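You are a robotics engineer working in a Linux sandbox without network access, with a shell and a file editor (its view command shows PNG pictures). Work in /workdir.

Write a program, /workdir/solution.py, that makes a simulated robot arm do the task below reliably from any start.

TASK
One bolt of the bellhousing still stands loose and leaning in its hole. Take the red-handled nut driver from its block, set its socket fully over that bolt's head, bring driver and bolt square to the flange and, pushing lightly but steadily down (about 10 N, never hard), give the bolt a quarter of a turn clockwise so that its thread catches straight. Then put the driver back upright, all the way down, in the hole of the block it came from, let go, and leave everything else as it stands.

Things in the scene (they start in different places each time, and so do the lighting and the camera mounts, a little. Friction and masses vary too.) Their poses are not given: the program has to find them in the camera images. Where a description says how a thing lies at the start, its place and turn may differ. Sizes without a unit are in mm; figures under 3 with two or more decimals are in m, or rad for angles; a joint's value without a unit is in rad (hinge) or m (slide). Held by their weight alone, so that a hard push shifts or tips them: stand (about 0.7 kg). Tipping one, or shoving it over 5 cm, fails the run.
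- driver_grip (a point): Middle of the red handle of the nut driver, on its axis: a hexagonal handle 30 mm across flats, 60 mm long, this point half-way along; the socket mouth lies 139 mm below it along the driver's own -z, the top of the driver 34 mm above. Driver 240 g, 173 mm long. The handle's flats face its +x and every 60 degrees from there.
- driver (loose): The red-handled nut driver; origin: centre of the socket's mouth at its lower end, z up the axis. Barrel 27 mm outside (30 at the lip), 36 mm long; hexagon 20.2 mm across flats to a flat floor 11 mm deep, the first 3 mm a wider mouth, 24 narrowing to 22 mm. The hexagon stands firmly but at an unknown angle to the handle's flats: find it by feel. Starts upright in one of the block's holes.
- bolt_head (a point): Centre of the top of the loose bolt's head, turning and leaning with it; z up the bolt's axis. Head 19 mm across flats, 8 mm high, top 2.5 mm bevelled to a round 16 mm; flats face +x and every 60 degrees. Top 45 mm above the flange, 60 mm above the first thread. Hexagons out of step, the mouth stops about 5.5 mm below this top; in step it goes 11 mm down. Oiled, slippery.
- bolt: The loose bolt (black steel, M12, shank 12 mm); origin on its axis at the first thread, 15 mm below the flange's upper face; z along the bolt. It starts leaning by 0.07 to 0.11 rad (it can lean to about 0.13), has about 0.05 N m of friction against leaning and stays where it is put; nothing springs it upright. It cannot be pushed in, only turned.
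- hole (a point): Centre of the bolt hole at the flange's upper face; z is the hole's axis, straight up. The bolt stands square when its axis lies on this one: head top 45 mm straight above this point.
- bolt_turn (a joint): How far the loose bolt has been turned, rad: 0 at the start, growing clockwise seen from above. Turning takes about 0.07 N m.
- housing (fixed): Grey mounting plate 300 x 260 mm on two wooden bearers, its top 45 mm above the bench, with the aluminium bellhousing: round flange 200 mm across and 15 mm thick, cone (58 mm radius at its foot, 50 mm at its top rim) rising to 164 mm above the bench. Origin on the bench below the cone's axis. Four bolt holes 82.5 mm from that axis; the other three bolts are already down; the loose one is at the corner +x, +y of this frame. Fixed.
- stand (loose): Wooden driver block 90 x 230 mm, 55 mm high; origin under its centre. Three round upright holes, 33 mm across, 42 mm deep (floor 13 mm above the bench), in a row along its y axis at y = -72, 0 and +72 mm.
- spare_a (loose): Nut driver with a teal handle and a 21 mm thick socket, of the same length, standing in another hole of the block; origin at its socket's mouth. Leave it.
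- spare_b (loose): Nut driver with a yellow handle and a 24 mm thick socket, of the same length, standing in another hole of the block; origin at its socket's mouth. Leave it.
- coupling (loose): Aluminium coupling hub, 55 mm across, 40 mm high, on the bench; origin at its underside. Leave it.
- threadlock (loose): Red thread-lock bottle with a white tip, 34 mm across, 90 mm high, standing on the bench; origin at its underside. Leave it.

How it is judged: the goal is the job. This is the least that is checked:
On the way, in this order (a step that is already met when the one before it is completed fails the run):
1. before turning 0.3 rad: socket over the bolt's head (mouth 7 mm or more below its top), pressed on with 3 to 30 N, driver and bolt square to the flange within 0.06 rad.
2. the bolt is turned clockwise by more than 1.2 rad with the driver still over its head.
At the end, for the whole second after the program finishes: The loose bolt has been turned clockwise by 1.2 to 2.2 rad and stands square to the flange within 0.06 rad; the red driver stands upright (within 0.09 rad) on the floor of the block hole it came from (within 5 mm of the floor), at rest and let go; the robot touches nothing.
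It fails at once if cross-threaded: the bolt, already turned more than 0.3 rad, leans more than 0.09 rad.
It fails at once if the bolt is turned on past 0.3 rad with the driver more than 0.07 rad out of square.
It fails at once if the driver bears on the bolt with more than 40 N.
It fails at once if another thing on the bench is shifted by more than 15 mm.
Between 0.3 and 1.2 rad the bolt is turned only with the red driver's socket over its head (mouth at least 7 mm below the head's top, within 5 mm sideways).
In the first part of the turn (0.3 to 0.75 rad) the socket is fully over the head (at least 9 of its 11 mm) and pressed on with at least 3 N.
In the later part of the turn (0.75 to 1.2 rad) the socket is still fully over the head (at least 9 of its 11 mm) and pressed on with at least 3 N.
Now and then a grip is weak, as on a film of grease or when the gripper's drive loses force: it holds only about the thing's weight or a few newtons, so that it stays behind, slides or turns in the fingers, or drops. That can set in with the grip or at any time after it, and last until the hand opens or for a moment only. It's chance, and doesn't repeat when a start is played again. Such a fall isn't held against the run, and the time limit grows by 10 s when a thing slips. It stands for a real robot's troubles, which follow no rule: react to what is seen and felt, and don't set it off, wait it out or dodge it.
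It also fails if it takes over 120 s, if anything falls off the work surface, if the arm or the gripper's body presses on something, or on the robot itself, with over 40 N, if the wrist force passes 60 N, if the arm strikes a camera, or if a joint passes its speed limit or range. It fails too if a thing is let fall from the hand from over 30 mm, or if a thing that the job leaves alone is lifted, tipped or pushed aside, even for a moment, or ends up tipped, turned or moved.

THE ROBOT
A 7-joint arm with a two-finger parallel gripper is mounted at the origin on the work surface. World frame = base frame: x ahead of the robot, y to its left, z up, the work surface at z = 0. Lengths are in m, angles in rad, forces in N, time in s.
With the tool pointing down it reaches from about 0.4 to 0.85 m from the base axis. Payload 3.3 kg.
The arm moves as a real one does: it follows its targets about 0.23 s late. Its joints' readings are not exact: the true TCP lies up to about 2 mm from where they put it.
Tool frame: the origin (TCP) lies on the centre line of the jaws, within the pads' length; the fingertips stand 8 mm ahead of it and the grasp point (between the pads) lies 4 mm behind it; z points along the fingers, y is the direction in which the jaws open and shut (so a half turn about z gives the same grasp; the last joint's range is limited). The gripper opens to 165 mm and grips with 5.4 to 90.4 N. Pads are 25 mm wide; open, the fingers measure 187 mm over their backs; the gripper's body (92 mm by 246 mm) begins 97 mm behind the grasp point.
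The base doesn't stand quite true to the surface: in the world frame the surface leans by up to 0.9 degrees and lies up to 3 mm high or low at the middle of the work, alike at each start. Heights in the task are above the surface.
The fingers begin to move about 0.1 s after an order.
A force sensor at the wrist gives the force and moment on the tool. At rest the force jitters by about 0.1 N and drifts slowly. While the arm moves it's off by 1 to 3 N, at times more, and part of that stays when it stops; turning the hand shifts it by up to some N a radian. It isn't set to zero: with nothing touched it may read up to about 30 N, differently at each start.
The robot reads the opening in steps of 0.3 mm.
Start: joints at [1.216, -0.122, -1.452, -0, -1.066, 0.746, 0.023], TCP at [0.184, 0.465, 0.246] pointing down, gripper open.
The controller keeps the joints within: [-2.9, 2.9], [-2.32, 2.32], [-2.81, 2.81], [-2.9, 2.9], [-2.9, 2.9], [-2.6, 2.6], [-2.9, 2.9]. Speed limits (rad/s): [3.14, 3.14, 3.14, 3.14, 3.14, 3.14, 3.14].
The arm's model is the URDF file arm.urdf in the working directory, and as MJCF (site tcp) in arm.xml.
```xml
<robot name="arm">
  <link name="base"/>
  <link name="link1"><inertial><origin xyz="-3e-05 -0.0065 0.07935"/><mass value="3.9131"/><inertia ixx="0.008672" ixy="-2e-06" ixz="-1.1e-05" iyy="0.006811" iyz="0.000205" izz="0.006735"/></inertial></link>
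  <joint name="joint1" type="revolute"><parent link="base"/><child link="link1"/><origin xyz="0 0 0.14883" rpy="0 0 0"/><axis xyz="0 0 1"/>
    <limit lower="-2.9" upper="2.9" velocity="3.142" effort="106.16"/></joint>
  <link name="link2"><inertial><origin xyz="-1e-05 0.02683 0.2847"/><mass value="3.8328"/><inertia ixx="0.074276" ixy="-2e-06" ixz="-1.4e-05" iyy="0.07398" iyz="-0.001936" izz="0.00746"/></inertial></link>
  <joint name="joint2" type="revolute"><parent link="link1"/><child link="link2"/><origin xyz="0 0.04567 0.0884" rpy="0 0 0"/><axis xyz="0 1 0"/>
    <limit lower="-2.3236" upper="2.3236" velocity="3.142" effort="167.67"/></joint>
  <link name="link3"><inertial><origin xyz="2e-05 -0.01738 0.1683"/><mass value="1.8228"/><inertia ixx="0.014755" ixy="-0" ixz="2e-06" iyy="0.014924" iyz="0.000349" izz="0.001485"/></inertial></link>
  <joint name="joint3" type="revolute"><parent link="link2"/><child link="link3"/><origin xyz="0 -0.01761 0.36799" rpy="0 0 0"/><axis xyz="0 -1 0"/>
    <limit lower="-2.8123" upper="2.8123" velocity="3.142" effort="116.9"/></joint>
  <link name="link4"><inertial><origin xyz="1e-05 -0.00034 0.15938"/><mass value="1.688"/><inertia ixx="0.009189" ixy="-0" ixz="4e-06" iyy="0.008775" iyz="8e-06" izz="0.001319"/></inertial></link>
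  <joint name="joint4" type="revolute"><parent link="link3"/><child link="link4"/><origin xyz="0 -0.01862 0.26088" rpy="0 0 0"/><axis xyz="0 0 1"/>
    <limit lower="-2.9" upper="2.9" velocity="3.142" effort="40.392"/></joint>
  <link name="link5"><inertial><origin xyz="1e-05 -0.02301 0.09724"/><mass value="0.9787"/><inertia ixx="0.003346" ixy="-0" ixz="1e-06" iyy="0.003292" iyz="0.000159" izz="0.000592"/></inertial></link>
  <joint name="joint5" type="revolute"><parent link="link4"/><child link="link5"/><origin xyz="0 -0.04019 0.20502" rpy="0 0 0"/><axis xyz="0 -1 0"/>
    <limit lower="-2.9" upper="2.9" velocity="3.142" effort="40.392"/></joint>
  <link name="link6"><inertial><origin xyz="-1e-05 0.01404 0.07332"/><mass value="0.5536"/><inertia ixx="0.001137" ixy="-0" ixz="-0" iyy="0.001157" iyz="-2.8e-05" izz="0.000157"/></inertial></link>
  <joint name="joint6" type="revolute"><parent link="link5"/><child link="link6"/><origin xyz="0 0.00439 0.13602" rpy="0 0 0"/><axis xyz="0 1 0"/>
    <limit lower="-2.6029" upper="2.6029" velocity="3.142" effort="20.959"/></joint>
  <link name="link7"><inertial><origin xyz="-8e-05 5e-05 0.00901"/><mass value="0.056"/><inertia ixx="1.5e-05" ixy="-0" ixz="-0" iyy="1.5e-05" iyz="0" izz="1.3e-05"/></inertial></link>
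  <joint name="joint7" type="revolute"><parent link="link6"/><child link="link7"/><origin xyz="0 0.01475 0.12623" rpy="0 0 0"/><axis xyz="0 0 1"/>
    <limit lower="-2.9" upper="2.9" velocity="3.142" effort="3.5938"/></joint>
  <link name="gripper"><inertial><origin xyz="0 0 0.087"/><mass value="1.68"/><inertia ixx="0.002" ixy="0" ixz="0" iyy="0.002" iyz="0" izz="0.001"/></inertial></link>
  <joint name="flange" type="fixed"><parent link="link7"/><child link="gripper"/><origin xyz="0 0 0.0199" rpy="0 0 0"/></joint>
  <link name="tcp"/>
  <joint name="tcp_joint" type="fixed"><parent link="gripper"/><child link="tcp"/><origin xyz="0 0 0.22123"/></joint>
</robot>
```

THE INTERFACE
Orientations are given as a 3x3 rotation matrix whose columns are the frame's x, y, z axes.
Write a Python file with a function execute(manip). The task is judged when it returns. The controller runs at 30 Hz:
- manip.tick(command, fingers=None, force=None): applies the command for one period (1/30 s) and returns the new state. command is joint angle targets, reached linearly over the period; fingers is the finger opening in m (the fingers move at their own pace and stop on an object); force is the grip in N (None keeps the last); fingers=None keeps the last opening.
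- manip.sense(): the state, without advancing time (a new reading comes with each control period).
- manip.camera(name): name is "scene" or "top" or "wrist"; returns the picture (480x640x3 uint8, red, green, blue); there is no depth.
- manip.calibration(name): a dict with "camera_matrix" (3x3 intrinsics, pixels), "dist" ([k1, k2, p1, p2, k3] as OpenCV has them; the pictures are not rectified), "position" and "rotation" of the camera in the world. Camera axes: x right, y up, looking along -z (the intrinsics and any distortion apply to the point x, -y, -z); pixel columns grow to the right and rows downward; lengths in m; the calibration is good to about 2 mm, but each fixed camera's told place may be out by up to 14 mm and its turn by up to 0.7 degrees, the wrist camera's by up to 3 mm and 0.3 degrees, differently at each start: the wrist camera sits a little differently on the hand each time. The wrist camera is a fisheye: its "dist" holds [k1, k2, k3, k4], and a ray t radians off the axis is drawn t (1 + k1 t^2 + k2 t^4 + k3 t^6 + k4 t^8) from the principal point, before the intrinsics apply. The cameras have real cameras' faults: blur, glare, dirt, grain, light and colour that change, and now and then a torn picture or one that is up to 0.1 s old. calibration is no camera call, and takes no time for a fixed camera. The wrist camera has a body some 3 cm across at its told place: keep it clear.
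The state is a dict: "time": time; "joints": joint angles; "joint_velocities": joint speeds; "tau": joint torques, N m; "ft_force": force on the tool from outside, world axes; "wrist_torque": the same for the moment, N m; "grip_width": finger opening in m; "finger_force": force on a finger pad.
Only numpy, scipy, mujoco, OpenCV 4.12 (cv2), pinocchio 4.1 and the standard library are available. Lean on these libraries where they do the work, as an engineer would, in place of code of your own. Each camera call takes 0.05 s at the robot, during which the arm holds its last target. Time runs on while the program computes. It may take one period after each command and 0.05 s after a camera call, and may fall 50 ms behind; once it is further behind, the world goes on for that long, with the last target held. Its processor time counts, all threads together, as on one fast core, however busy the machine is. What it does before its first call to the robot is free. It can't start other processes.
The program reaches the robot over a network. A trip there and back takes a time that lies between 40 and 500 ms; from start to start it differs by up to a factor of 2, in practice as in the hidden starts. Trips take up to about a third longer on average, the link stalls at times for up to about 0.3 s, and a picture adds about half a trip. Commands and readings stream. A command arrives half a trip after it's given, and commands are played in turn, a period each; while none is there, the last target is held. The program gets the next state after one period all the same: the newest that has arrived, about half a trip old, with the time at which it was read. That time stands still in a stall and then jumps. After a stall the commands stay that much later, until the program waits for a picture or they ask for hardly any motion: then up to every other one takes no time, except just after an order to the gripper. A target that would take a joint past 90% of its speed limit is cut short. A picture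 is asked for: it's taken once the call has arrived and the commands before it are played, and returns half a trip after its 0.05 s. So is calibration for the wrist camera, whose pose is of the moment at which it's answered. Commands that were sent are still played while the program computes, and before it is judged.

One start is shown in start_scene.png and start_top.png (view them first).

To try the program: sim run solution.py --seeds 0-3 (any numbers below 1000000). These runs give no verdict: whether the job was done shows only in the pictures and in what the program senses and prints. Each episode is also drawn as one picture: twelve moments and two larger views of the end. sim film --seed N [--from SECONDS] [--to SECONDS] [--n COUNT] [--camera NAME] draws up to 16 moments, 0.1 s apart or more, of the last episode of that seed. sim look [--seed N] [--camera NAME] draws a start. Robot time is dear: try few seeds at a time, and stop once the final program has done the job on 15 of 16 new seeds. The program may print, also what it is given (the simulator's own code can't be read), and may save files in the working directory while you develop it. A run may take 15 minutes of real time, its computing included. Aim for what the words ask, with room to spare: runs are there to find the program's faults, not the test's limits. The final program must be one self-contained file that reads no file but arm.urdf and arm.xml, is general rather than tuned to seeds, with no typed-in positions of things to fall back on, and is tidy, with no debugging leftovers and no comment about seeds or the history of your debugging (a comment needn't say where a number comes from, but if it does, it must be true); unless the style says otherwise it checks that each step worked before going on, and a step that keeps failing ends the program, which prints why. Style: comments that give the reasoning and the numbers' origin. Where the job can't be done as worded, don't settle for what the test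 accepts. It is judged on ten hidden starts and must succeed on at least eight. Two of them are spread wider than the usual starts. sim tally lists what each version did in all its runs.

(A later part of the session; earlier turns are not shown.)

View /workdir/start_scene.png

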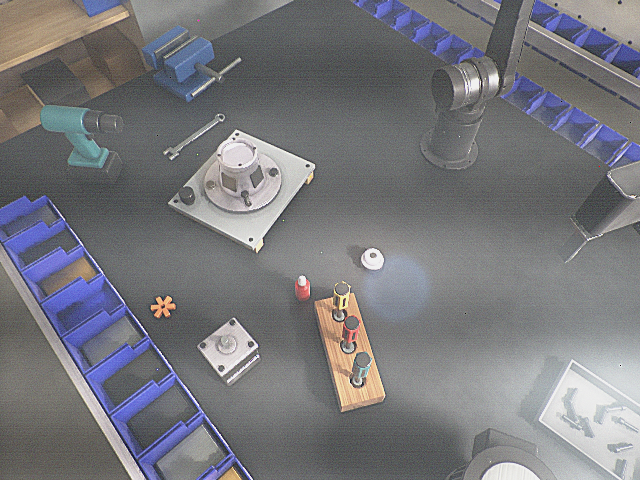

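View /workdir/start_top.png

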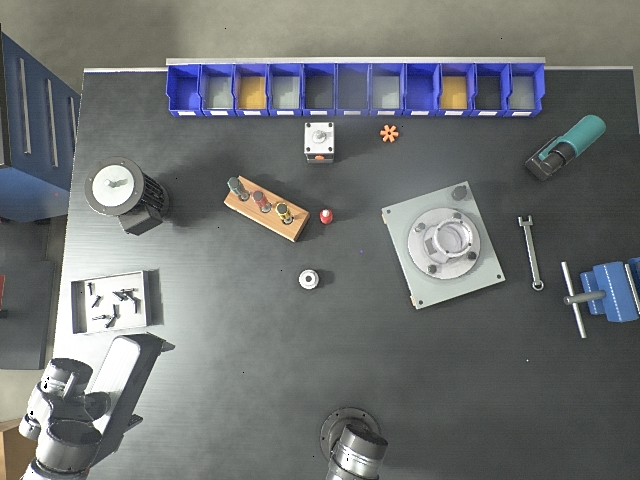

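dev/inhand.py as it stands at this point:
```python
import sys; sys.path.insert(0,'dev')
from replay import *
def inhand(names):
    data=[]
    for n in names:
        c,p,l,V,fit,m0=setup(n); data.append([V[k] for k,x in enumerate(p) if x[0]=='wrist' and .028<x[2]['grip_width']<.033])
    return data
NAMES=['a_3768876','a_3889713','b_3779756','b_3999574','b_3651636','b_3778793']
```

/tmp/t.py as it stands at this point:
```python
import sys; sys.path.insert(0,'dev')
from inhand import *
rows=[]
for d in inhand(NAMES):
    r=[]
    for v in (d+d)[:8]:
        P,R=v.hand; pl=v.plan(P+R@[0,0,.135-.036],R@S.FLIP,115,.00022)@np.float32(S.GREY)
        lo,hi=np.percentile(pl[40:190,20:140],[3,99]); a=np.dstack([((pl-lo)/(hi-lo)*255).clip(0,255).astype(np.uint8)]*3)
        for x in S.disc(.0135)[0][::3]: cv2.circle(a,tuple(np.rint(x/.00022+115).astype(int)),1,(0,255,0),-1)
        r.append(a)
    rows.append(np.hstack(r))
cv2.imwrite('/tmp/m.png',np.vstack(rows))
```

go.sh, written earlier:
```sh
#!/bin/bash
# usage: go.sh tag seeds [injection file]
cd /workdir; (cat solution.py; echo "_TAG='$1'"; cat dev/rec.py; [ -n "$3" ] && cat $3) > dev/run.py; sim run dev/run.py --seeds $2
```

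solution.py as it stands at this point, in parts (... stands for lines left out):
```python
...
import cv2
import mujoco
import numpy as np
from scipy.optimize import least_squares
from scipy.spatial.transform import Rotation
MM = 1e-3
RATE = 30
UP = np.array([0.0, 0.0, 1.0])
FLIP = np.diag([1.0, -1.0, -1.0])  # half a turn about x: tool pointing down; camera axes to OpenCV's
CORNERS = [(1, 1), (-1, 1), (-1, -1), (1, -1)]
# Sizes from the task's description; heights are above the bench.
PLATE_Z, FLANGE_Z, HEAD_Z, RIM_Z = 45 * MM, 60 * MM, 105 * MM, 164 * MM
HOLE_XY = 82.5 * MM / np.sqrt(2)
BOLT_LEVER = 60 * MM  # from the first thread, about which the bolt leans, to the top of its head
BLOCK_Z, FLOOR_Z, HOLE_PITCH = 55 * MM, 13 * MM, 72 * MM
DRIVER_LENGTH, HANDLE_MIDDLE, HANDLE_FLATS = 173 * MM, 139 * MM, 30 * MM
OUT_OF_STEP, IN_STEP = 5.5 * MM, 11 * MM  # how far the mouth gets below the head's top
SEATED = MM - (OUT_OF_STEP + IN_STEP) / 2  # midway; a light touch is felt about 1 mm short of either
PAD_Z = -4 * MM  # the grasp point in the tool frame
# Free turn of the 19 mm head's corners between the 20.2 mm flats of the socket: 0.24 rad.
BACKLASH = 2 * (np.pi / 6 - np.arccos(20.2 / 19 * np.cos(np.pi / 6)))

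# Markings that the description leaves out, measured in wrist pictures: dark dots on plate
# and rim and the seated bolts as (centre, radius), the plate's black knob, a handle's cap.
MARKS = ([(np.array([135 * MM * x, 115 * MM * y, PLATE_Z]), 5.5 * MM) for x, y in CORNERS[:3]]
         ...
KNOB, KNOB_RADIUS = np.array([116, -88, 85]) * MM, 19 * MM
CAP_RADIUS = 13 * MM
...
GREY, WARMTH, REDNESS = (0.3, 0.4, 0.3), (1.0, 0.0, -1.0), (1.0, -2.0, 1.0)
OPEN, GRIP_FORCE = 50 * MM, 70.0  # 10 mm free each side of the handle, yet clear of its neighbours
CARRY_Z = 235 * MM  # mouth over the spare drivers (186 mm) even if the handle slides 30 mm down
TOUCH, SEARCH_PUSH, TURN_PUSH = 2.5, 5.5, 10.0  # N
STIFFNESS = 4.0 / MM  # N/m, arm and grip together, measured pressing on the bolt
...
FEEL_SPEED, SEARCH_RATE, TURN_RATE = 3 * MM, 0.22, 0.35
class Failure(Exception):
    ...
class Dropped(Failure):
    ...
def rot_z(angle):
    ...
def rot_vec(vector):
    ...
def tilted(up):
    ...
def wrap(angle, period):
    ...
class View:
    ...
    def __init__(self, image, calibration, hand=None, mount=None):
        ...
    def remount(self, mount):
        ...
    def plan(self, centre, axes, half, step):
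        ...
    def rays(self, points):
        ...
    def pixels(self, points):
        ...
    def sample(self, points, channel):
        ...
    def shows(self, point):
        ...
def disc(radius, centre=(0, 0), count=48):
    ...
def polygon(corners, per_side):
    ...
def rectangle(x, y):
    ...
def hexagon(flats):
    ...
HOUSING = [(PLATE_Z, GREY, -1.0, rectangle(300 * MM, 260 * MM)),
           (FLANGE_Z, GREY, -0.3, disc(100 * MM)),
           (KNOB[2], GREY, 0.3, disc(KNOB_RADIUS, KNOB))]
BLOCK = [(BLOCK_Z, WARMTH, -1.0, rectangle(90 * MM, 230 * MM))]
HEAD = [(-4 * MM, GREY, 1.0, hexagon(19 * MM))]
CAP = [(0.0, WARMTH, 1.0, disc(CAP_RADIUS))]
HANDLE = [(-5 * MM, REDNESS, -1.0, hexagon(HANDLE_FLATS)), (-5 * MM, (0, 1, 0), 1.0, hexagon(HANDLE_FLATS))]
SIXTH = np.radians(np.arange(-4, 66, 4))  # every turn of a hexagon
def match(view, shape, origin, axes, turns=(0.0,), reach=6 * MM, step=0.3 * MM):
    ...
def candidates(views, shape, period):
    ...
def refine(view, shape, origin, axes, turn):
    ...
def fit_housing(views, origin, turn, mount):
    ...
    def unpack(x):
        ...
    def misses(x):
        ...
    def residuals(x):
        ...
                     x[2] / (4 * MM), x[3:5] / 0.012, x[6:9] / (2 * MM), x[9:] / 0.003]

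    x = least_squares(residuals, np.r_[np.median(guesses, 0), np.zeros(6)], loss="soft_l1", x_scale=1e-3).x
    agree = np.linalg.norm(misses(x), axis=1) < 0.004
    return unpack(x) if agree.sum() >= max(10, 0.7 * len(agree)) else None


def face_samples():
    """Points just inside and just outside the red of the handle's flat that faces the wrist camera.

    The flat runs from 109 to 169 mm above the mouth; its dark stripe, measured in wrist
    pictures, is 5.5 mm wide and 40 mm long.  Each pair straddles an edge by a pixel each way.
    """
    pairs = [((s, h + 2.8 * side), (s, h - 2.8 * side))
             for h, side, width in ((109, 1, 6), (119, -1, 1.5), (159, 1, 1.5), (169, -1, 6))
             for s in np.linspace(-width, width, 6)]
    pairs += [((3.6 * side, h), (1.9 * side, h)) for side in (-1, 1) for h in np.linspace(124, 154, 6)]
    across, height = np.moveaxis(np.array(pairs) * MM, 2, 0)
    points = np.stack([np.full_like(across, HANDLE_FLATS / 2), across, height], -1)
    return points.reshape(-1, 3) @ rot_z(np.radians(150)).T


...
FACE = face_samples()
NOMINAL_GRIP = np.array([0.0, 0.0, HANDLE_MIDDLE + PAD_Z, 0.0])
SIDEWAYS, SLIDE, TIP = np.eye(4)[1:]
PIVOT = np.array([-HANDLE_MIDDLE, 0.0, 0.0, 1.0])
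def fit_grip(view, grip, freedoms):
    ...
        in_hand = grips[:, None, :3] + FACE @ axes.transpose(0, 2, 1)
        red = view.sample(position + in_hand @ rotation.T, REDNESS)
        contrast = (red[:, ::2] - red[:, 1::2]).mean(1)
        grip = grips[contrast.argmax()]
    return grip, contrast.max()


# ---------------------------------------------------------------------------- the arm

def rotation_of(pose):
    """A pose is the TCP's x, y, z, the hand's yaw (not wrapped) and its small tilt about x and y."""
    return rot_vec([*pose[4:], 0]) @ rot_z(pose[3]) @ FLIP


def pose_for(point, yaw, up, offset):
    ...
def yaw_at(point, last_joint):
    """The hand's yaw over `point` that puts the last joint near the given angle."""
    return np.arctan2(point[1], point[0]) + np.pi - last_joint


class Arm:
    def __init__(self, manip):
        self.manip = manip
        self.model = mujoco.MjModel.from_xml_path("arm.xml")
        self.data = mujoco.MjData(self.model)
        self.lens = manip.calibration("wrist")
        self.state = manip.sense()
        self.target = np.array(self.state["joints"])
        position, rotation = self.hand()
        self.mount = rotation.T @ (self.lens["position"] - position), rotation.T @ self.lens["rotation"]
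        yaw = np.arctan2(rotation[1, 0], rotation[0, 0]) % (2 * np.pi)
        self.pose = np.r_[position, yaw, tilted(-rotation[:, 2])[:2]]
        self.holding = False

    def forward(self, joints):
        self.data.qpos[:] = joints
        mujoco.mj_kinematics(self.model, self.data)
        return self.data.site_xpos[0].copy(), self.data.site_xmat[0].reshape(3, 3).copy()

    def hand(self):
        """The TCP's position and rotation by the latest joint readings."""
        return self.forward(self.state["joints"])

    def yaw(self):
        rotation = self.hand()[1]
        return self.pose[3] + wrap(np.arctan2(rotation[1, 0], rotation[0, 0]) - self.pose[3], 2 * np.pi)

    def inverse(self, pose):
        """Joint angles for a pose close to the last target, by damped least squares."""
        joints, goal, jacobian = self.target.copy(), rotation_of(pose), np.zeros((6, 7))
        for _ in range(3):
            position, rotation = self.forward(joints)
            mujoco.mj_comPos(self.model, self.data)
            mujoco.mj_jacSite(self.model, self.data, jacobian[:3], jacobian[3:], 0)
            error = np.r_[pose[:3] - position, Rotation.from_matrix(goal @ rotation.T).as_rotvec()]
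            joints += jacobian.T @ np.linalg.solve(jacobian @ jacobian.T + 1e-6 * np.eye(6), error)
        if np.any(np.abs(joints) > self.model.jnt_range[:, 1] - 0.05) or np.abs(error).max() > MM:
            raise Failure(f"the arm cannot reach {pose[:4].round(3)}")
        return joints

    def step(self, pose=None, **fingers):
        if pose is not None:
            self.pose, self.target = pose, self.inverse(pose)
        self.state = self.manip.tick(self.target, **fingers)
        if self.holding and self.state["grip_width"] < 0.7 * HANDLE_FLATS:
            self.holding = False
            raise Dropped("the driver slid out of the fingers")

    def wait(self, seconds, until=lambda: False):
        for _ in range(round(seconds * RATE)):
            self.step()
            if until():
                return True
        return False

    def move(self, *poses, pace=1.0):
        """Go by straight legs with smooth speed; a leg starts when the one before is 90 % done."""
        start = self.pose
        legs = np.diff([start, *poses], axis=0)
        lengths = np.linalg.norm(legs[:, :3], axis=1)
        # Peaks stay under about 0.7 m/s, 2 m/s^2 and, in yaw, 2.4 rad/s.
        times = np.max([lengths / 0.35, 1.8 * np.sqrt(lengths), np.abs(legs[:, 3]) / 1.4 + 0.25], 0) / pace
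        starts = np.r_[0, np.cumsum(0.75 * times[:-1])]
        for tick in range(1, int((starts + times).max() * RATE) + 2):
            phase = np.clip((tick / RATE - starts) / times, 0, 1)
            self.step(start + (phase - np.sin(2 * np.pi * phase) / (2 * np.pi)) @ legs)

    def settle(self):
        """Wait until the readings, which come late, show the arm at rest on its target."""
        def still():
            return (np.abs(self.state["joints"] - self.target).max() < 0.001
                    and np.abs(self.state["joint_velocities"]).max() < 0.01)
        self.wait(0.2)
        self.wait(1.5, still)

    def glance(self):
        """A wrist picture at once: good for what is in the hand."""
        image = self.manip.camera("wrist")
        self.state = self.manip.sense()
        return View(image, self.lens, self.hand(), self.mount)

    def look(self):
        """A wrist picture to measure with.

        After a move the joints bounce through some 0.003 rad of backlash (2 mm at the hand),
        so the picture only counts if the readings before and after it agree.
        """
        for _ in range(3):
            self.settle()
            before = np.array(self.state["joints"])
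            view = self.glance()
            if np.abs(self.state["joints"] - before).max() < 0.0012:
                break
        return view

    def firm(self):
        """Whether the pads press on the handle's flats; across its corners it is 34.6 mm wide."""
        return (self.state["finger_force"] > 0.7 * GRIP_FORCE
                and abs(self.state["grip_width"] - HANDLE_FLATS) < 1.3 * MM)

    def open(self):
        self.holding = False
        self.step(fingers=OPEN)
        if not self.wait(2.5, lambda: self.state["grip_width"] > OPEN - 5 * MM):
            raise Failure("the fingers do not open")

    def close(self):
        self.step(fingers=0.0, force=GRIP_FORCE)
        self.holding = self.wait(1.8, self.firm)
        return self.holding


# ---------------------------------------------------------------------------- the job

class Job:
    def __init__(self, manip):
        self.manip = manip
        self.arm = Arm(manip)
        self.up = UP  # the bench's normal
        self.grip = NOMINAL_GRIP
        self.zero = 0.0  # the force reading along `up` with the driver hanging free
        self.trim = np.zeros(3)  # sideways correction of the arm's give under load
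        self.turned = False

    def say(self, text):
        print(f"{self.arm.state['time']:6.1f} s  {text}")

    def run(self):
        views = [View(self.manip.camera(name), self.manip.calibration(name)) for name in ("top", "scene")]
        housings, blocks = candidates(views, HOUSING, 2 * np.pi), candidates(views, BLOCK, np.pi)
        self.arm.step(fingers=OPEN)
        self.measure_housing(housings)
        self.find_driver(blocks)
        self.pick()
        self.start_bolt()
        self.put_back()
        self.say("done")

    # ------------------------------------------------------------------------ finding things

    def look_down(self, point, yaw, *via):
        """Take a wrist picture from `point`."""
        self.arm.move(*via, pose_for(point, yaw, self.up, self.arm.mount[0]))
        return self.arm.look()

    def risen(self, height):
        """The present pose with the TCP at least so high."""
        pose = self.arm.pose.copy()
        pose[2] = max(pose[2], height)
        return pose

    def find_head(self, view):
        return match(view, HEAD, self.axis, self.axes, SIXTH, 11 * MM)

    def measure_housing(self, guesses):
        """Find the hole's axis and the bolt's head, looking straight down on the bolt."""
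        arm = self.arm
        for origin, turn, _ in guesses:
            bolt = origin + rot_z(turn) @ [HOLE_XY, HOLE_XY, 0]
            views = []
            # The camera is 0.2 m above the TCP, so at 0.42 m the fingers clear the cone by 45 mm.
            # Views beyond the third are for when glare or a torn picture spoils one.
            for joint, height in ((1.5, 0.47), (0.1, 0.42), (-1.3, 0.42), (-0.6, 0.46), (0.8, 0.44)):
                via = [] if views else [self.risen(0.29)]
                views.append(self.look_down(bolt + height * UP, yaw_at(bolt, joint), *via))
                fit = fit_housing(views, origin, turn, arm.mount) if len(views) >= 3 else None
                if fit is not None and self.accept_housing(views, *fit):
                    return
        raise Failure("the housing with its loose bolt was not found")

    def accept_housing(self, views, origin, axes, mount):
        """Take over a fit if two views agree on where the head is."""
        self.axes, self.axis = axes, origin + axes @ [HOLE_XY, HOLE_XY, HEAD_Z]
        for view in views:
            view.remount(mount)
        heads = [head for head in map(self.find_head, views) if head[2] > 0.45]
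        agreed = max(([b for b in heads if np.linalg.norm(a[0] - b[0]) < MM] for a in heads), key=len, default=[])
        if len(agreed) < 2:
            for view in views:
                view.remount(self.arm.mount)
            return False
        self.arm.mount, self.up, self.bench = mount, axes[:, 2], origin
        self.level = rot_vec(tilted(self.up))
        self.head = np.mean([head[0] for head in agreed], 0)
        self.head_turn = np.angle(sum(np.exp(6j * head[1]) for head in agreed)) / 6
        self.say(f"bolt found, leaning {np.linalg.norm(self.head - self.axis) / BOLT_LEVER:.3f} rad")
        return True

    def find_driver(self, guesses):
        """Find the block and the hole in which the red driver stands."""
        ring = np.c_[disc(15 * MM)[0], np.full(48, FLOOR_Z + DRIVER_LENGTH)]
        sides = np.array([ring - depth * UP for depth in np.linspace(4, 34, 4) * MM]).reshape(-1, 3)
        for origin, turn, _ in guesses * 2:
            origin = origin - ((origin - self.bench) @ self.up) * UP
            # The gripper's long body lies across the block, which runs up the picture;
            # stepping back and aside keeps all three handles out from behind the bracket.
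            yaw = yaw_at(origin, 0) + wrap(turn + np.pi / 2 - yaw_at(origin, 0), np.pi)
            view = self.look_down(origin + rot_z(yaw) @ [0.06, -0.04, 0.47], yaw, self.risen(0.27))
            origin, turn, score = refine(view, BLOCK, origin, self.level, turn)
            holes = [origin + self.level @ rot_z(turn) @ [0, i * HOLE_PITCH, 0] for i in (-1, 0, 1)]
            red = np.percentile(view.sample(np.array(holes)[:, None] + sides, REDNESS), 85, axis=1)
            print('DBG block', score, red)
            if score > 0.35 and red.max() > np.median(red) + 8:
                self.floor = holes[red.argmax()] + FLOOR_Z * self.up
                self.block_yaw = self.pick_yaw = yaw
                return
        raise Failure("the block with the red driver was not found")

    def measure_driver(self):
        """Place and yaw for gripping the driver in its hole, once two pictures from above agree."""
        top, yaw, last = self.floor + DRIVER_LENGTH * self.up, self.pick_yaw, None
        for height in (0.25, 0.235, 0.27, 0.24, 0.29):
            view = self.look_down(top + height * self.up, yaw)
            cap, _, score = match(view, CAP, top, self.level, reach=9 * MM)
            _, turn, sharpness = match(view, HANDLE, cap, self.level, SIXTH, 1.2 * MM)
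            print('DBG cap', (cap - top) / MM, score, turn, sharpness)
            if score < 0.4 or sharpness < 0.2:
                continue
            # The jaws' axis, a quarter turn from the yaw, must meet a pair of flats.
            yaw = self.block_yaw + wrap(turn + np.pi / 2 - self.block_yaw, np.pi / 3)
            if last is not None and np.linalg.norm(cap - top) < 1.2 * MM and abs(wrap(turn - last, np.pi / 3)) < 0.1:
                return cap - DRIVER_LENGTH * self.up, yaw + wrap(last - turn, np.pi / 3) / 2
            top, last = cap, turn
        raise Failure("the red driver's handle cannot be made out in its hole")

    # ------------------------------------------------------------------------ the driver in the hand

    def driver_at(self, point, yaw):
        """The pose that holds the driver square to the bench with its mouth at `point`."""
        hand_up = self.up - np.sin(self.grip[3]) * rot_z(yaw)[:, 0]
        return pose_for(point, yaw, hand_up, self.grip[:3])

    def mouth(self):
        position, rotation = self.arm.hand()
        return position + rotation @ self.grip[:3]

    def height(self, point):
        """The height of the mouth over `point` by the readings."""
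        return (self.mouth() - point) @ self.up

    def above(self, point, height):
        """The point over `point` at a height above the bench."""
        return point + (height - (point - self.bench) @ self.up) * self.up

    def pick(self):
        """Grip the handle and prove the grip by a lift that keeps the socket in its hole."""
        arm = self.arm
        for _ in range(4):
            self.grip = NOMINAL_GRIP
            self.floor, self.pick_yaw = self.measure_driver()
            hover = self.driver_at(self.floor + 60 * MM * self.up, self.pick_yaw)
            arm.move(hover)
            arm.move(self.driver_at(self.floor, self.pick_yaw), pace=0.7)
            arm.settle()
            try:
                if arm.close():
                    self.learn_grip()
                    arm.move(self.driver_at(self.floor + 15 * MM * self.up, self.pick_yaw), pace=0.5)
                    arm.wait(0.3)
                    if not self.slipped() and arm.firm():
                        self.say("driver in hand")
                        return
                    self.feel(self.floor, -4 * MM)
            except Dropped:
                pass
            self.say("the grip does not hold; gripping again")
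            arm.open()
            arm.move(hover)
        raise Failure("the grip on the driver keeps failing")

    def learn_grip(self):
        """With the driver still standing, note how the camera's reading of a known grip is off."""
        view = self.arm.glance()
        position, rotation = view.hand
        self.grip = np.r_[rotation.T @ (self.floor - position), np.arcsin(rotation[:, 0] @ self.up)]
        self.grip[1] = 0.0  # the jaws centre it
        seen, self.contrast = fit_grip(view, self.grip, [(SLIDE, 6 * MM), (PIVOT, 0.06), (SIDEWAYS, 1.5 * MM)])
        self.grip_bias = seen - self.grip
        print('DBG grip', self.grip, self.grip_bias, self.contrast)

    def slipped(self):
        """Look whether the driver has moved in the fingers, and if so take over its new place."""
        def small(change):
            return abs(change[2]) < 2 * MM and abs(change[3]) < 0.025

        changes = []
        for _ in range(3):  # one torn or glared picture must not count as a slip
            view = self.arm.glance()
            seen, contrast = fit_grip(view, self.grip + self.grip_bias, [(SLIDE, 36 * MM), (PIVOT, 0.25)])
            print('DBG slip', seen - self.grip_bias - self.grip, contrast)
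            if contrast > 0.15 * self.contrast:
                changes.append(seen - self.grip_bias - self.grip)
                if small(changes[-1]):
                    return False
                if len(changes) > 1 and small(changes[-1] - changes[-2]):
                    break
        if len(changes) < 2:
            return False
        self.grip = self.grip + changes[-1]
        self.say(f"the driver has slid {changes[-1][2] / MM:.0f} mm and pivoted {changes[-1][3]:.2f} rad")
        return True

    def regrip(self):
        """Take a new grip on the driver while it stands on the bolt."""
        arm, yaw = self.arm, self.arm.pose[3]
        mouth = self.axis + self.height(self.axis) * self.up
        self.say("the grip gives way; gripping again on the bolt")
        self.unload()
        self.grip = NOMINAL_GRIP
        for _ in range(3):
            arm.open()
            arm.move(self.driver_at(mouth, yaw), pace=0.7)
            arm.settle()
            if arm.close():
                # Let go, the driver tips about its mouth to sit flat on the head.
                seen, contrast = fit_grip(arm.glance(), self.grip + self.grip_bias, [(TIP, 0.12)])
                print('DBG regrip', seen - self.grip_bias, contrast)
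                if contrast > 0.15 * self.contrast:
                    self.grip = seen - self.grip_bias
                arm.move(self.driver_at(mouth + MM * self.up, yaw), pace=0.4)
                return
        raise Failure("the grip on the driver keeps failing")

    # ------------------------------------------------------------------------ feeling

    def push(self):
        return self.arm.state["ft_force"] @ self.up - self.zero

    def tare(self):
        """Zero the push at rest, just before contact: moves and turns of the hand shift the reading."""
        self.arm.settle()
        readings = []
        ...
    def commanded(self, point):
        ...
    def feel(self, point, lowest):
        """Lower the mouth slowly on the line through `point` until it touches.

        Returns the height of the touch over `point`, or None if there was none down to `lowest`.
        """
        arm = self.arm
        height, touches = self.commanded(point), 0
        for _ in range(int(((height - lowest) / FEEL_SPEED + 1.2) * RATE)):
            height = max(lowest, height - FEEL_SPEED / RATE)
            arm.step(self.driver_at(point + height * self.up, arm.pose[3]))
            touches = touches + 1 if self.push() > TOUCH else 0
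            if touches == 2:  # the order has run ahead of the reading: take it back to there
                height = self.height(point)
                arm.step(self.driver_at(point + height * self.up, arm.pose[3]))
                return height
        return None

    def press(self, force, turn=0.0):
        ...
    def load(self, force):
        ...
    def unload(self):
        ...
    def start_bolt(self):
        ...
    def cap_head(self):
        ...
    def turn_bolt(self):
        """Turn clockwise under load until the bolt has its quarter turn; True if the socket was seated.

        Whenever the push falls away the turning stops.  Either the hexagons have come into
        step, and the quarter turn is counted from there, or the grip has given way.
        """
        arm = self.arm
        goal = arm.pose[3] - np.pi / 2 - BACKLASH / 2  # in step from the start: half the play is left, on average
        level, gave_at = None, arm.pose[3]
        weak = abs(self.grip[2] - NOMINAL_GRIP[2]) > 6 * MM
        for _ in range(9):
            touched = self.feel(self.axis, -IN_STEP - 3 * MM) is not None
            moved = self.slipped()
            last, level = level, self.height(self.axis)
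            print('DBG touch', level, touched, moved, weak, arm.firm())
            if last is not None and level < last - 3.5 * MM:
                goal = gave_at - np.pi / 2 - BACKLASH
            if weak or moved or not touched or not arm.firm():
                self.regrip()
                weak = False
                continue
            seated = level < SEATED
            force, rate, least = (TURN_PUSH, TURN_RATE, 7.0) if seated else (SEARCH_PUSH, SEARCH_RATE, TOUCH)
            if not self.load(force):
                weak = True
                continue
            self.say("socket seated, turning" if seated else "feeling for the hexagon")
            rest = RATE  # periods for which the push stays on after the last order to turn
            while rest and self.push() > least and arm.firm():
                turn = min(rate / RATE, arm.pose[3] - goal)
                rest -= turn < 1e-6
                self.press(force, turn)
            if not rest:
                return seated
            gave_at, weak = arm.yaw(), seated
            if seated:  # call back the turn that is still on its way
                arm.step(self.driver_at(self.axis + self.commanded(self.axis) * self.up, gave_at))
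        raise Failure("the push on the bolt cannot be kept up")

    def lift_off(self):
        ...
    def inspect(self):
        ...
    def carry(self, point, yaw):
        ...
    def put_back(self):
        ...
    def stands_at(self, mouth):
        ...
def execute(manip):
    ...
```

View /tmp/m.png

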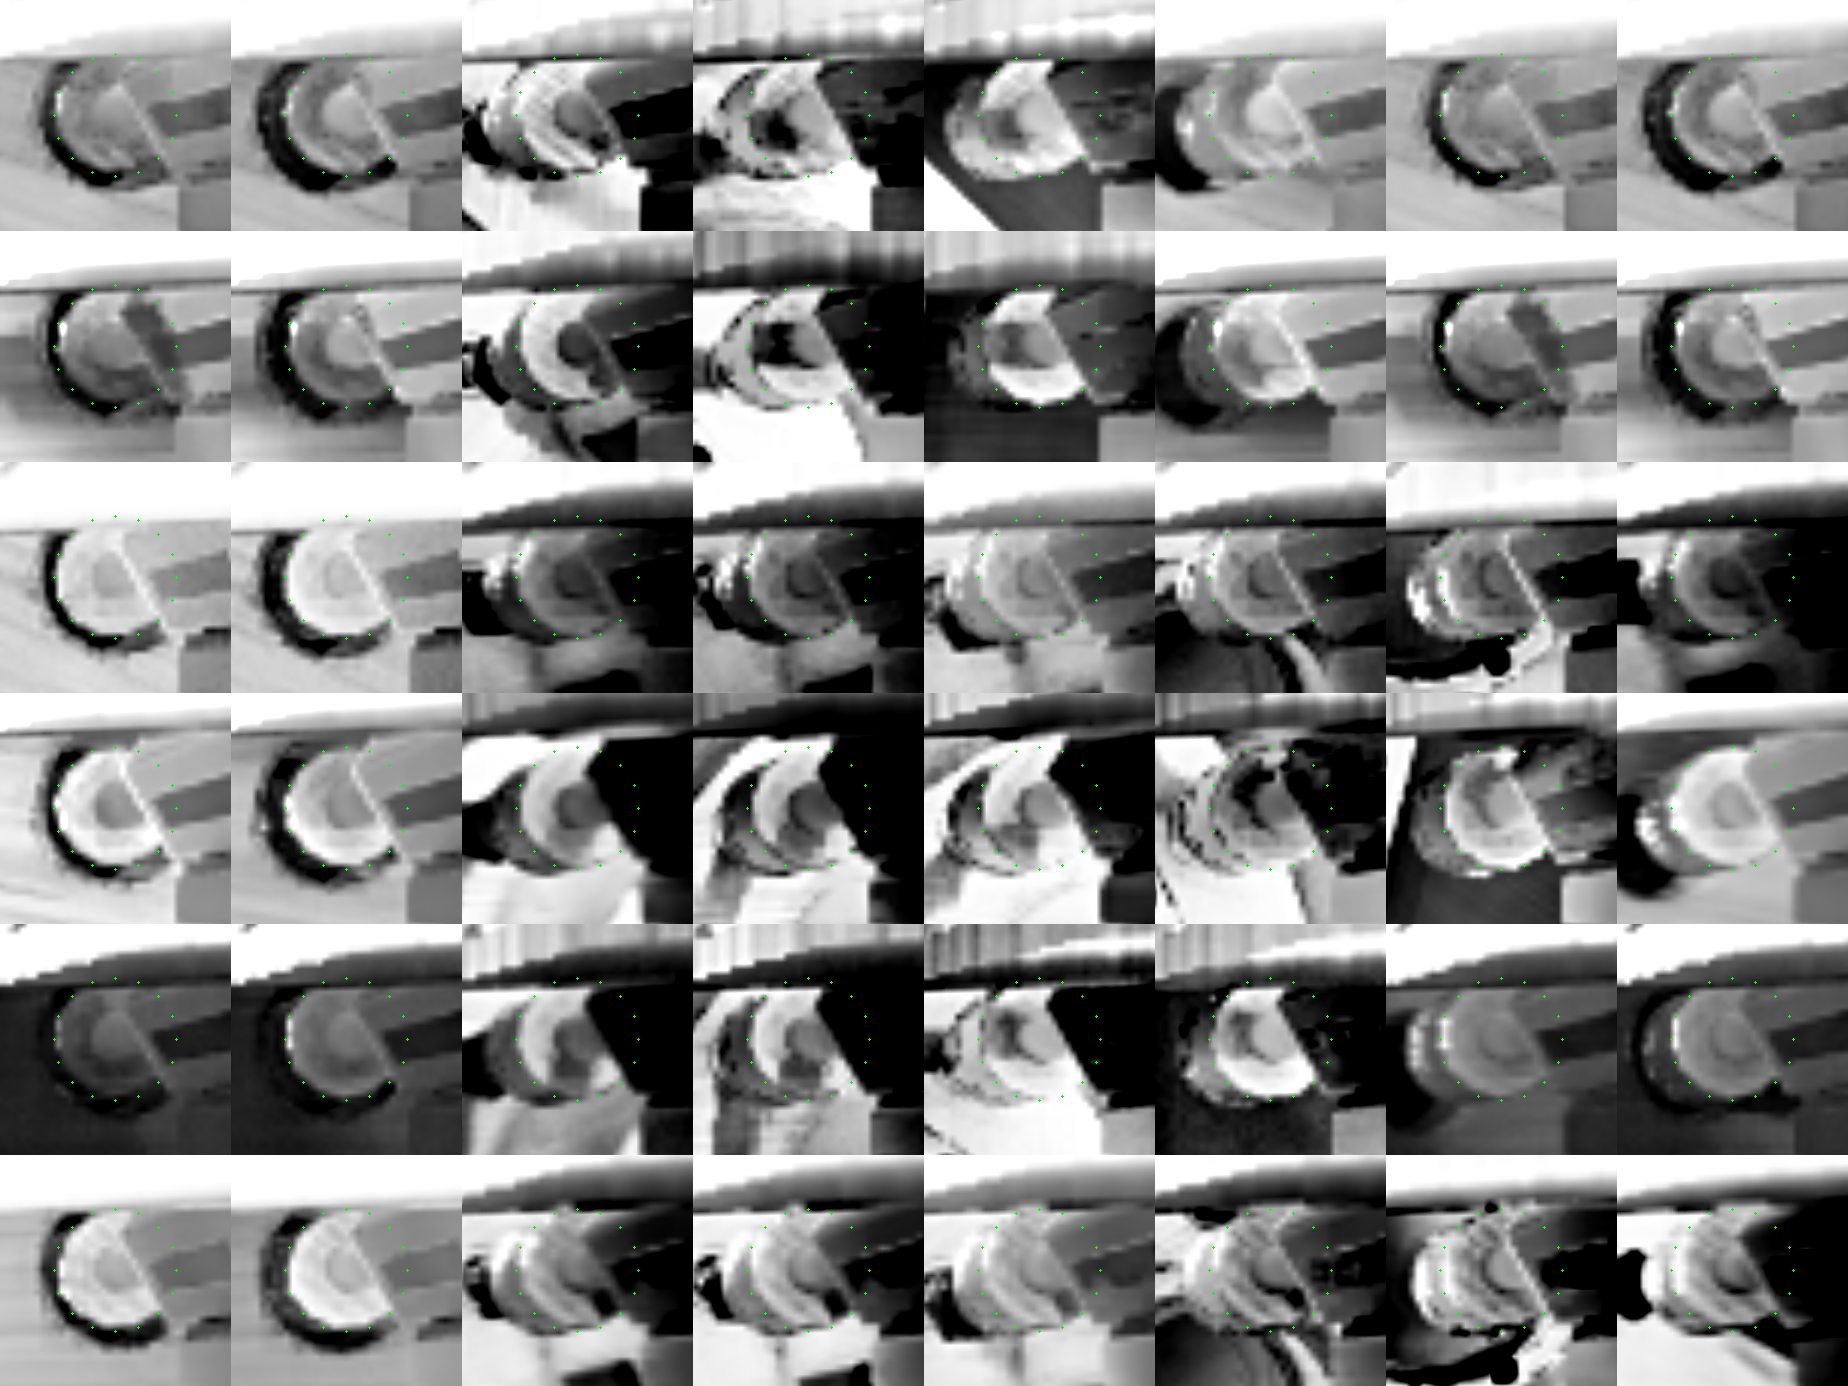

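```bash
cd /workdir; cat > /tmp/t.py <<'E'
import sys; sys.path.insert(0,'dev')
from inhand import *
np.set_printoptions(precision=1)
data=inhand(NAMES); MM=1e-3
def face(edges,hw=2.75,dh=2.8):
    pairs = [((s, h + dh * side), (s, h - dh * side)) for h, side, width in edges for s in np.linspace(-width, width, 6)]
    pairs += [(((hw+.85) * side, h), ((hw-.85) * side, h)) for side in (-1, 1) for h in np.linspace(124, 154, 6)]
    across, height = np.moveaxis(np.array(pairs) * MM, 2, 0)
    return np.stack([np.full_like(across, .015), across, height], -1).reshape(-1, 3) @ S.rot_z(np.radians(150)).T
def arcs(L,d=1.0):
    return np.array([[((r+k*d)*np.cos(a),(r+k*d)*np.sin(a),h) for k in (-1,1)] for r,h in L for a in np.radians(np.linspace(125,205,12))]).reshape(-1,3)*MM
def fit(view,grip,freedoms,FACE,ARC,w):
    position, rotation = view.hand
    directions, spans = map(np.array, zip(*freedoms))
    count = 41 if len(freedoms) < 3 else 11
    grid = np.stack(np.meshgrid(*[np.linspace(-1, 1, count)] * len(freedoms)), -1).reshape(-1, len(freedoms))
    for zoom in (1.0, 4 / count):
        grips = grip + (grid * spans * zoom) @ directions
        axes = S.rot_vec(np.outer(-grips[:, 3], [0, 1, 0])) @ S.FLIP
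        f=lambda P,ch: view.sample(position + (grips[:, None, :3] + P @ axes.transpose(0, 2, 1)) @ rotation.T, ch)
        red=f(FACE,S.REDNESS); c=(red[:, ::2] - red[:, 1::2]).mean(1); sc=c/c.max()
        if zoom<1:
            g=f(ARC,S.GREY); g=np.abs(g[:,::2]-g[:,1::2]); g=(g/(g+np.median(g)*2+.5)).mean(1); sc=sc+w*g
        grip = grips[sc.argmax()]
    return grip
F=face([(109,1,6),(119,-1,1.5),(159,1,1.5)])
for L,w in (([(13,36)],.3),([(13,36)],.6),([(13,36),(15,1)],.5),([(13,36),(15,1),(6,39)],.7),([(13.5,36),(15,3)],.8)):
    print(L,w); A=arcs(L); al=[]
    for d in data:
        g0=fit(d[0],S.NOMINAL_GRIP,[(S.SLIDE,.006),(S.PIVOT,.06),(S.SIDEWAYS,.0015)],F,A,w)
        G=np.array([fit(v,g0,[(S.SLIDE,.036),(S.PIVOT,.25)],F,A,w)-g0 for v in d[1:]])*1000; al+=list(G[:,3])
        print('  ',(g0-S.NOMINAL_GRIP)*1000,'slide',G[:,2].min().round(1),G[:,2].max().round(1),'pitch',G[:,3].round())
    print(np.sqrt(np.mean(np.square(al))),np.abs(al).max())
E
python3 /tmp/t.py
```

```text
[(13, 36)] 0.3
   [-0.5  0.1  0.8  3.3] slide -0.4 0.2 pitch [  1.  -2.   2.   2. -15.]
   [ 0.6 -0.4 -0.8 -4.4] slide 0.0 0.0 pitch [ 4. -1.  0. -1.  4.]
   [ 0.  -0.2  0.4  0. ] slide -0.2 0.4 pitch [ 4.  6.  6.  4. -6. 10.  6.  6. -6. 10.  6.  4.  7.]
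   [-0.5 -0.2 -1.6  3.3] slide 0.0 0.5 pitch [ 5. -5. -5. -1.  9. -2.  1.  2.]
   [-0.5  0.  -0.4  3.3] slide 0.0 0.2 pitch [ 2. -5. -7. -2. -2.  4.  2.]
   [ 0.6 -0.2 -0.8 -4.4] slide -0.5 -0.2 pitch [  2.   3.   3.  -5. -12. -17. -12. -12. -13. -12. -15.   2.   9. -15.]
7.210270408199385 17.073170731707318
[(13, 36)] 0.6
   [ 0.2  0.2  1.2 -1.1] slide -0.9 0.2 pitch [  4.   3.   4.   4. -11.]
   [ 0.6 -0.4 -0.8 -4.4] slide -0.5 0.0 pitch [ 4. -1. -1. -1.  4.]
   [ 0.  -0.2  0.4  0. ] slide -0.7 0.4 pitch [  4.   6.   6.   4.  -7.  10.   4.   4.  -9.  10.   6. -12.   7.]
   [-0.5 -0.2 -1.6  3.3] slide 0.0 0.5 pitch [ 5. -6. -5. -2.  9. -5.  4.  2.]
   [-0.5  0.1 -0.4  3.3] slide 0.0 0.5 pitch [ 2. -4. -7. -2. -4.  4.  1.]
   [ 0.6 -0.2 -0.8 -4.4] slide -0.7 -0.2 pitch [  4.  -8.   0.  -9. -12. -21. -15. -13. -17. -15. -17. -12. -17. -17.]
8.636509783477601 20.731707317073177
[(13, 36), (15, 1)] 0.5
   [ 0.2  0.1  0.8 -1.1] slide -0.5 0.0 pitch [-1. -1.  1. -1. -7.]
   [ 0.6 -0.5 -1.2 -4.4] slide 0.0 0.4 pitch [ 2.  2. -1. -2.  0.]
   [ 0.  -0.3  0.   0. ] slide 0.2 0.5 pitch [ -1.  -3.   8.  -3.  -2.   2.   4.   3. -10.   2.  -1.  -5.   6.]
   [ 0.8 -0.3 -2.1 -5.5] slide 0.2 0.7 pitch [10.  0.  2.  4. 22.  2.  7. 17.]
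   [-0.5  0.  -0.4  3.3] slide 0.0 0.4 pitch [ -1.  -7. -10.  -1.  -5.  -1.   6.]
   [  1.8  -0.3  -1.2 -13.1] slide -0.5 0.4 pitch [ 9.  4.  5.  0. -1.  0.  9. -1. -1. -1.  0. -1. -1. -2.]
5.7892875404935245 22.256097560975626
[(13, 36), (15, 1), (6, 39)] 0.7
   [ 0.2  0.1  0.8 -1.1] slide -0.5 0.0 pitch [-1. -1.  1. -1. -5.]
   [ 0.6 -0.4 -1.2 -4.4] slide 0.2 0.9 pitch [ 1. -2. -2. -2.  0.]
   [ 0.  -0.3  0.   0. ] slide 0.2 0.5 pitch [-1.  3. -1. -2. -2.  4.  4.  3. -2.  4.  3. -2.  0.]
   [-0.5 -0.2 -1.6  3.3] slide 0.0 0.4 pitch [ 0. -5. -6. -2. 11. -6. -2.  7.]
   [-0.5  0.1 -0.4  3.3] slide -0.2 0.5 pitch [-4. -4. -7. -2. -7.  0.  6.]
   [ 1.2 -0.2 -0.8 -8.7] slide -0.5 0.2 pitch [  2.   3.   2.   0.  -2.   5.   5.  -6.  -6.  -6.   4.   4.   7. -15.]
4.534900847757171 14.634146341463413
[(13.5, 36), (15, 3)] 0.8
   [ 1.4  0.2  0.8 -9.8] slide -1.1 0.5 pitch [ 5.  7. 13.  7.  8.]
   [  2.4  -0.4  -1.6 -17.5] slide 0.4 0.9 pitch [14.  8.  8. 12. 12.]
   [ 1.2 -0.2  0.  -8.7] slide 0.2 0.5 pitch [ 4.  9.  8.  8.  9. 10.  9.  7. -3. 10.  9.  6.  5.]
   [ 1.4 -0.2 -2.1 -9.8] slide 0.0 0.7 pitch [10. -1.  2.  6. 13.  5. 12.  8.]
   [ 1.4  0.1  0.  -9.8] slide -0.5 0.0 pitch [10.  4.  2.  5.  6. 13.  5.]
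   [  2.4  -0.3  -1.2 -17.5] slide -0.5 0.5 pitch [10.  9.  9.  8.  1. 12. 15. 10. 15. 14. 15. 10. 14. 14.]
9.348340081031857 14.939024390243915
```

```bash
cd /workdir; cat > dev/ed.py <<'E'
s=open('solution.py').read()
def rep(a,b):
    global s
    assert s.count(a)==1,(s.count(a),a); s=s.replace(a,b)
def between(a,b,new):
    global s
    i=s.index(a); j=s.index(b,i); s=s[:i]+new+s[j:]
def save(): open('solution.py','w').write(s)
E
cat > /tmp/e.py <<'E'
import sys; sys.path.insert(0,'dev')
from ed import *
between('def face_samples():','# ---------------------------------------------------------------------------- the arm','''def face_pairs():
    """Points a pixel inside and outside the red of the handle's flat that faces the wrist camera.

    The flat starts 109 mm above the mouth; its dark stripe, measured in wrist pictures, is
    5.5 mm wide and 40 mm long.  The flat's upper edge is left out because it glints.
    """
    pairs = [((s, h + 2.8 * side), (s, h - 2.8 * side))
             for h, side, width in ((109, 1, 6), (119, -1, 1.5), (159, 1, 1.5))
             for s in np.linspace(-width, width, 6)]
    pairs += [((3.6 * side, h), (1.9 * side, h)) for side in (-1, 1) for h in np.linspace(124, 154, 6)]
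    return np.array([(HANDLE_FLATS / 2, s * MM, h * MM) for pair in pairs for s, h in pair]) @ rot_z(np.radians(150)).T


def socket_pairs():
    """Points either side of the arcs that the handle leaves in view: lip, barrel's top and shaft's collar."""
    return MM * np.array([((radius + side) * np.cos(angle), (radius + side) * np.sin(angle), height)
                          for radius, height in ((15, 1), (13, 36), (6, 39))
                          for angle in np.radians(np.linspace(125, 205, 12)) for side in (-1, 1)])


# A grip is (x, y, z, pitch): the socket's mouth in the tool frame and the driver's lean about
# the jaws' axis.  The driver can slide along the pads, pivot in them, or tip about its mouth.
NOMINAL_GRIP = np.array([0.0, 0.0, HANDLE_MIDDLE + PAD_Z, 0.0])
SIDEWAYS, SLIDE, TIP = np.eye(4)[1:]
PIVOT = np.array([-HANDLE_MIDDLE, 0.0, 0.0, 1.0])
FACE, SOCKET = face_pairs(), socket_pairs()


def fit_grip(view, grip, freedoms):
    """The grip that best fits a wrist picture, and the handle's contrast; `freedoms` are (direction, range).

    The red handle settles it roughly.  The shiny socket could mislead in a wide search, but
    close by its long lever improves the pitch from about 0.015 to 0.005 rad.
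    """
    position, rotation = view.hand

    def steps(grips, pairs, channel):
        axes = rot_vec(np.outer(-grips[:, 3], [0, 1, 0])) @ FLIP
        in_hand = grips[:, None, :3] + pairs @ axes.transpose(0, 2, 1)
        values = view.sample(position + in_hand @ rotation.T, channel)
        return values[:, ::2] - values[:, 1::2]

    directions, spans = map(np.array, zip(*freedoms))
    grid = np.stack(np.meshgrid(*[np.linspace(-1, 1, 41)] * len(spans)), -1).reshape(-1, len(spans))
    rough = grip + (grid * spans) @ directions
    fine = rough[steps(rough, FACE, REDNESS).mean(1).argmax()] + (0.1 * grid * spans) @ directions
    contrast, edges = steps(fine, FACE, REDNESS).mean(1), np.abs(steps(fine, SOCKET, GREY))
    edges /= edges + 2 * np.median(edges) + 0.5
    best = np.argmax(contrast / max(contrast.max(), 1.0) + 0.7 * edges.mean(1))
    return fine[best], contrast[best]


''')
between('        seen, self.contrast = fit_grip(','    def slipped','''        seen, self.contrast = fit_grip(view, self.grip, [(SLIDE, 6 * MM), (SIDEWAYS, 1.5 * MM)])
        # Picture and bench plane are each good to about 1 mm for the height of the grip.
        lower = (seen[2] - self.grip[2]) / 2
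        self.grip, self.floor = self.grip + lower * SLIDE, self.floor - lower * self.up
        self.grip_bias = seen - self.grip
        print('DBG grip', self.grip, self.grip_bias, self.contrast)

''')
rep('abs(change[3]) < 0.025','abs(change[3]) < 0.03')
between('    def regrip(self):','    # ------------------------------------------------------------------------ feeling','''    def regrip(self):
        """Open and close the fingers while the driver stands on the bolt.

        It balances there only while both are nearly upright, so the first try is brief and narrow.
        """
        arm = self.arm
        self.say("the grip gives way; gripping again on the bolt")
        self.unload()
        for gap, seconds in self.openings:
            arm.holding = False
            arm.step(fingers=gap)
            arm.wait(seconds)
            arm.step(fingers=0.0)
            arm.wait(1.0, lambda: arm.state["grip_width"] > HANDLE_FLATS + 3 * MM)  # the reading comes late
            if arm.close():
                seen, contrast = fit_grip(arm.glance(), self.grip + self.grip_bias, [(TIP, 0.2)])
                print('DBG regrip', seen - self.grip_bias, contrast)
                if contrast > 0.15 * self.contrast:
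                    self.grip = seen - self.grip_bias
                return
            if arm.state["grip_width"] < 0.7 * HANDLE_FLATS:
                raise Dropped("the driver fell off the bolt")
        raise Failure("the grip on the driver keeps failing")

''')
rep('''        self.turned = False
''','''        self.turned = False
        self.openings = iter([(40 * MM, 0.25)] + [(OPEN, 0.5)] * 3)  # the regrips allowed: gap, seconds
''')
rep('''        height, touches = self.commanded(point), 0
''','''        height, touches = self.commanded(point), 0
        start = self.driver_at(point + height * self.up, arm.pose[3])
        if np.abs(start - arm.pose).max() > MM:
            arm.move(start, pace=0.6)
''')
between("        # Peaks stay under","        starts = ",'''        # Peaks stay under about 0.7 m/s, 2 m/s^2, 2.8 rad/s in yaw and 1 rad/s in tilt.
        times = np.max([lengths / 0.35, 1.8 * np.sqrt(lengths), np.abs(legs[:, 3]) / 1.4 + 0.25,
                        np.linalg.norm(legs[:, 4:], axis=1) / 0.5], 0) / pace
''')
between("        goal = arm.pose[3] - np.pi / 2","            self.say(\"socket seated",'''        start = gave_at = arm.pose[3]
        goal = start - np.pi / 2 - BACKLASH / 2  # if in step from the start, half the play is left on average
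        level, failed_loads = -np.inf, 0
        for _ in range(12):
            touched = self.feel(self.axis, -IN_STEP - 3 * MM) is not None
            moved = self.slipped()
            last, level = level, self.height(self.axis)
            print('DBG touch', level, touched, moved, failed_loads, arm.firm())
            # Hexagons come into step within a sixth of a turn, and only from the upper level.
            if 0 < start - gave_at < np.pi / 3 and last > SEATED - 1.5 * MM and level < last - 3 * MM:
                goal = gave_at - np.pi / 2 - BACKLASH
            if not arm.firm() or failed_loads > 1 or (moved and (failed_loads or not touched)):
                self.regrip()
                failed_loads = 0
                continue
            seated = level < SEATED
            force, rate, least = (TURN_PUSH, TURN_RATE, 7.0) if seated else (SEARCH_PUSH, SEARCH_RATE, TOUCH)
            if not self.load(force):
                failed_loads += 1
                continue
            failed_loads = 0
''')
rep("gave_at, weak = arm.yaw(), seated","gave_at = arm.yaw()")
rep("SEATED = MM - (OUT_OF_STEP + IN_STEP) / 2  # midway; a light touch is felt about 1 mm short of either","SEATED = 0.5 * MM - (OUT_OF_STEP + IN_STEP) / 2  # midway; a light touch is felt about 0.5 mm short of either")
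save()
E
python3 /tmp/e.py
cat > dev/inj0.py <<'E'
def _probe(self):
    a=self.arm; a.holding=False
    self.feel(self.floor,-4*MM); a.step(force=5.4); a.wait(1); print(5.4,a.state['finger_force'],a.state['grip_width'])
    for w in (26,28,29,29.4,29.7,29.85,30.0):
        a.step(fingers=w*MM); a.wait(.9); print(w,a.state['finger_force'],a.state['grip_width'])
    raise Failure('probe')
Job.start_bolt=_probe
E
dev/go.sh c 13 dev/inj0.py; dev/go.sh c 12
```

```text
seed 13: ran (34.89 s, 1.8 s of it while the program computed)
  peaks (forces smoothed over 0.04 s; joint_speed as a share of its limit): {'wrist_N': 4.43, 'joint_speed': 0.71}
  printed:
      10.0 s  bolt found, leaning 0.103 rad
    DBG block 0.7665894 [72.7571 -1.093  -0.7353]
    DBG cap [ 0.5094  0.2004 -0.0029] 0.7760483 0.12898141272460684 0.5645834
    DBG cap [ 0.0383 -0.129   0.0008] 0.7677623 0.1313548822253289 0.560082
    DBG grip [0.     0.     0.1346 0.0001] [ 0.     -0.0001 -0.0004  0.    ] 41.225426
    DBG slip [ 0.0003  0.      0.     -0.0025] 40.865467
      20.3 s  driver in hand
    5.4 5.4079753313958445 0.029988
    26 5.398249713907717 0.029988
    28 5.397404215182178 0.029988
    29 5.397388894634787 0.029988
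    29.4 5.39737396306009 0.029988
    29.7 5.397331231069984 0.029988
    29.85 5.397378733759979 0.029988
    30.0 0.22385151337516618 0.029988
      33.4 s  stopped: probe
    saved data/c_3967718.pkl
seed 13 drawn, picture: /workdir/pics/film_11_13.png
1 run
seed 12: ran (86.5 s, 1.59 s of it while the program computed)
  peaks (forces smoothed over 0.04 s; joint_speed as a share of its limit): {'wrist_N': 11.79, 'joint_speed': 0.72}
  printed:
      12.5 s  bolt found, leaning 0.103 rad
    DBG block 0.86165065 [-2.9386 53.6165 -1.8271]
    DBG cap [-0.0648  0.5577 -0.0028] 0.7513593 0.5275035419198705 0.4653176
    DBG cap [ 0.1478  0.1253 -0.0011] 0.7411107 0.5440727575443672 0.44345635
    DBG grip [-0.      0.      0.1346  0.0001] [ 0.     -0.0003 -0.0005  0.    ] 45.992588
    DBG slip [ 0.0005  0.      0.0009 -0.0037] 52.266605
      24.6 s  driver in hand
    DBG slip [ 0.0005  0.      0.0004 -0.0037] 41.214226
    DBG first touch -0.0038221004241723185
    DBG slip [0. 0. 0. 0.] 41.811466
    DBG touch -0.00456897105942574 True False 0 True
      36.3 s  feeling for the hexagon
    DBG slip [-0.0023  0.     -0.0027  0.0163] 12.926044
    DBG slip [-0.0028  0.     -0.0027  0.02  ] 13.552448
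      43.3 s  the driver has slid -3 mm and pivoted 0.02 rad
    DBG touch -0.007044541106826175 True True 0 True
      44.3 s  feeling for the hexagon
    DBG slip [ 0.0045  0.      0.0029 -0.0325] 16.360327
    DBG slip [ 0.0045  0.      0.0029 -0.0325] 16.509401
      52.5 s  the driver has slid 3 mm and pivoted -0.03 rad
      53.7 s  the grip gives way; gripping again on the bolt
    DBG regrip [0.0017 0.     0.1347 0.1686] 22.303492
    DBG slip [ 0.0031  0.     -0.0005 -0.0225] 20.28557
    DBG after [ 0.3957  3.43   -0.0195] 0.35026284136346797 0.71173143
    DBG after [ 0.5229  3.6347 -0.0209] 0.40130330361489397 0.693104
    DBG slip [-0.0301  0.     -0.018   0.2163] 22.566502
    DBG slip [-0.0342  0.     -0.0207  0.2463] 20.532013
    DBG slip [-0.0334  0.     -0.02    0.24  ] 20.636543
      66.1 s  the driver has slid -20 mm and pivoted 0.24 rad
    DBG first touch None
    DBG slip [ 0.0156  0.      0.0072 -0.1125] 20.311382
    DBG slip [ 0.0181  0.      0.009  -0.13  ] 20.208933
      76.6 s  the driver has slid 9 mm and pivoted -0.13 rad
    DBG slip [-0.0078  0.     -0.0041  0.0563] 21.122044
    DBG slip [-0.0078  0.     -0.0041  0.0563] 21.163689
      81.3 s  the driver has slid -4 mm and pivoted 0.06 rad
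    DBG touch -0.013236056694180202 False True 0 True
      81.3 s  the grip gives way; gripping again on the bolt
      84.9 s  stopped: the driver fell off the bolt
    saved data/c_3778793.pkl
seed 12 drawn, picture: /workdir/pics/film_12_12.png
1 run
```

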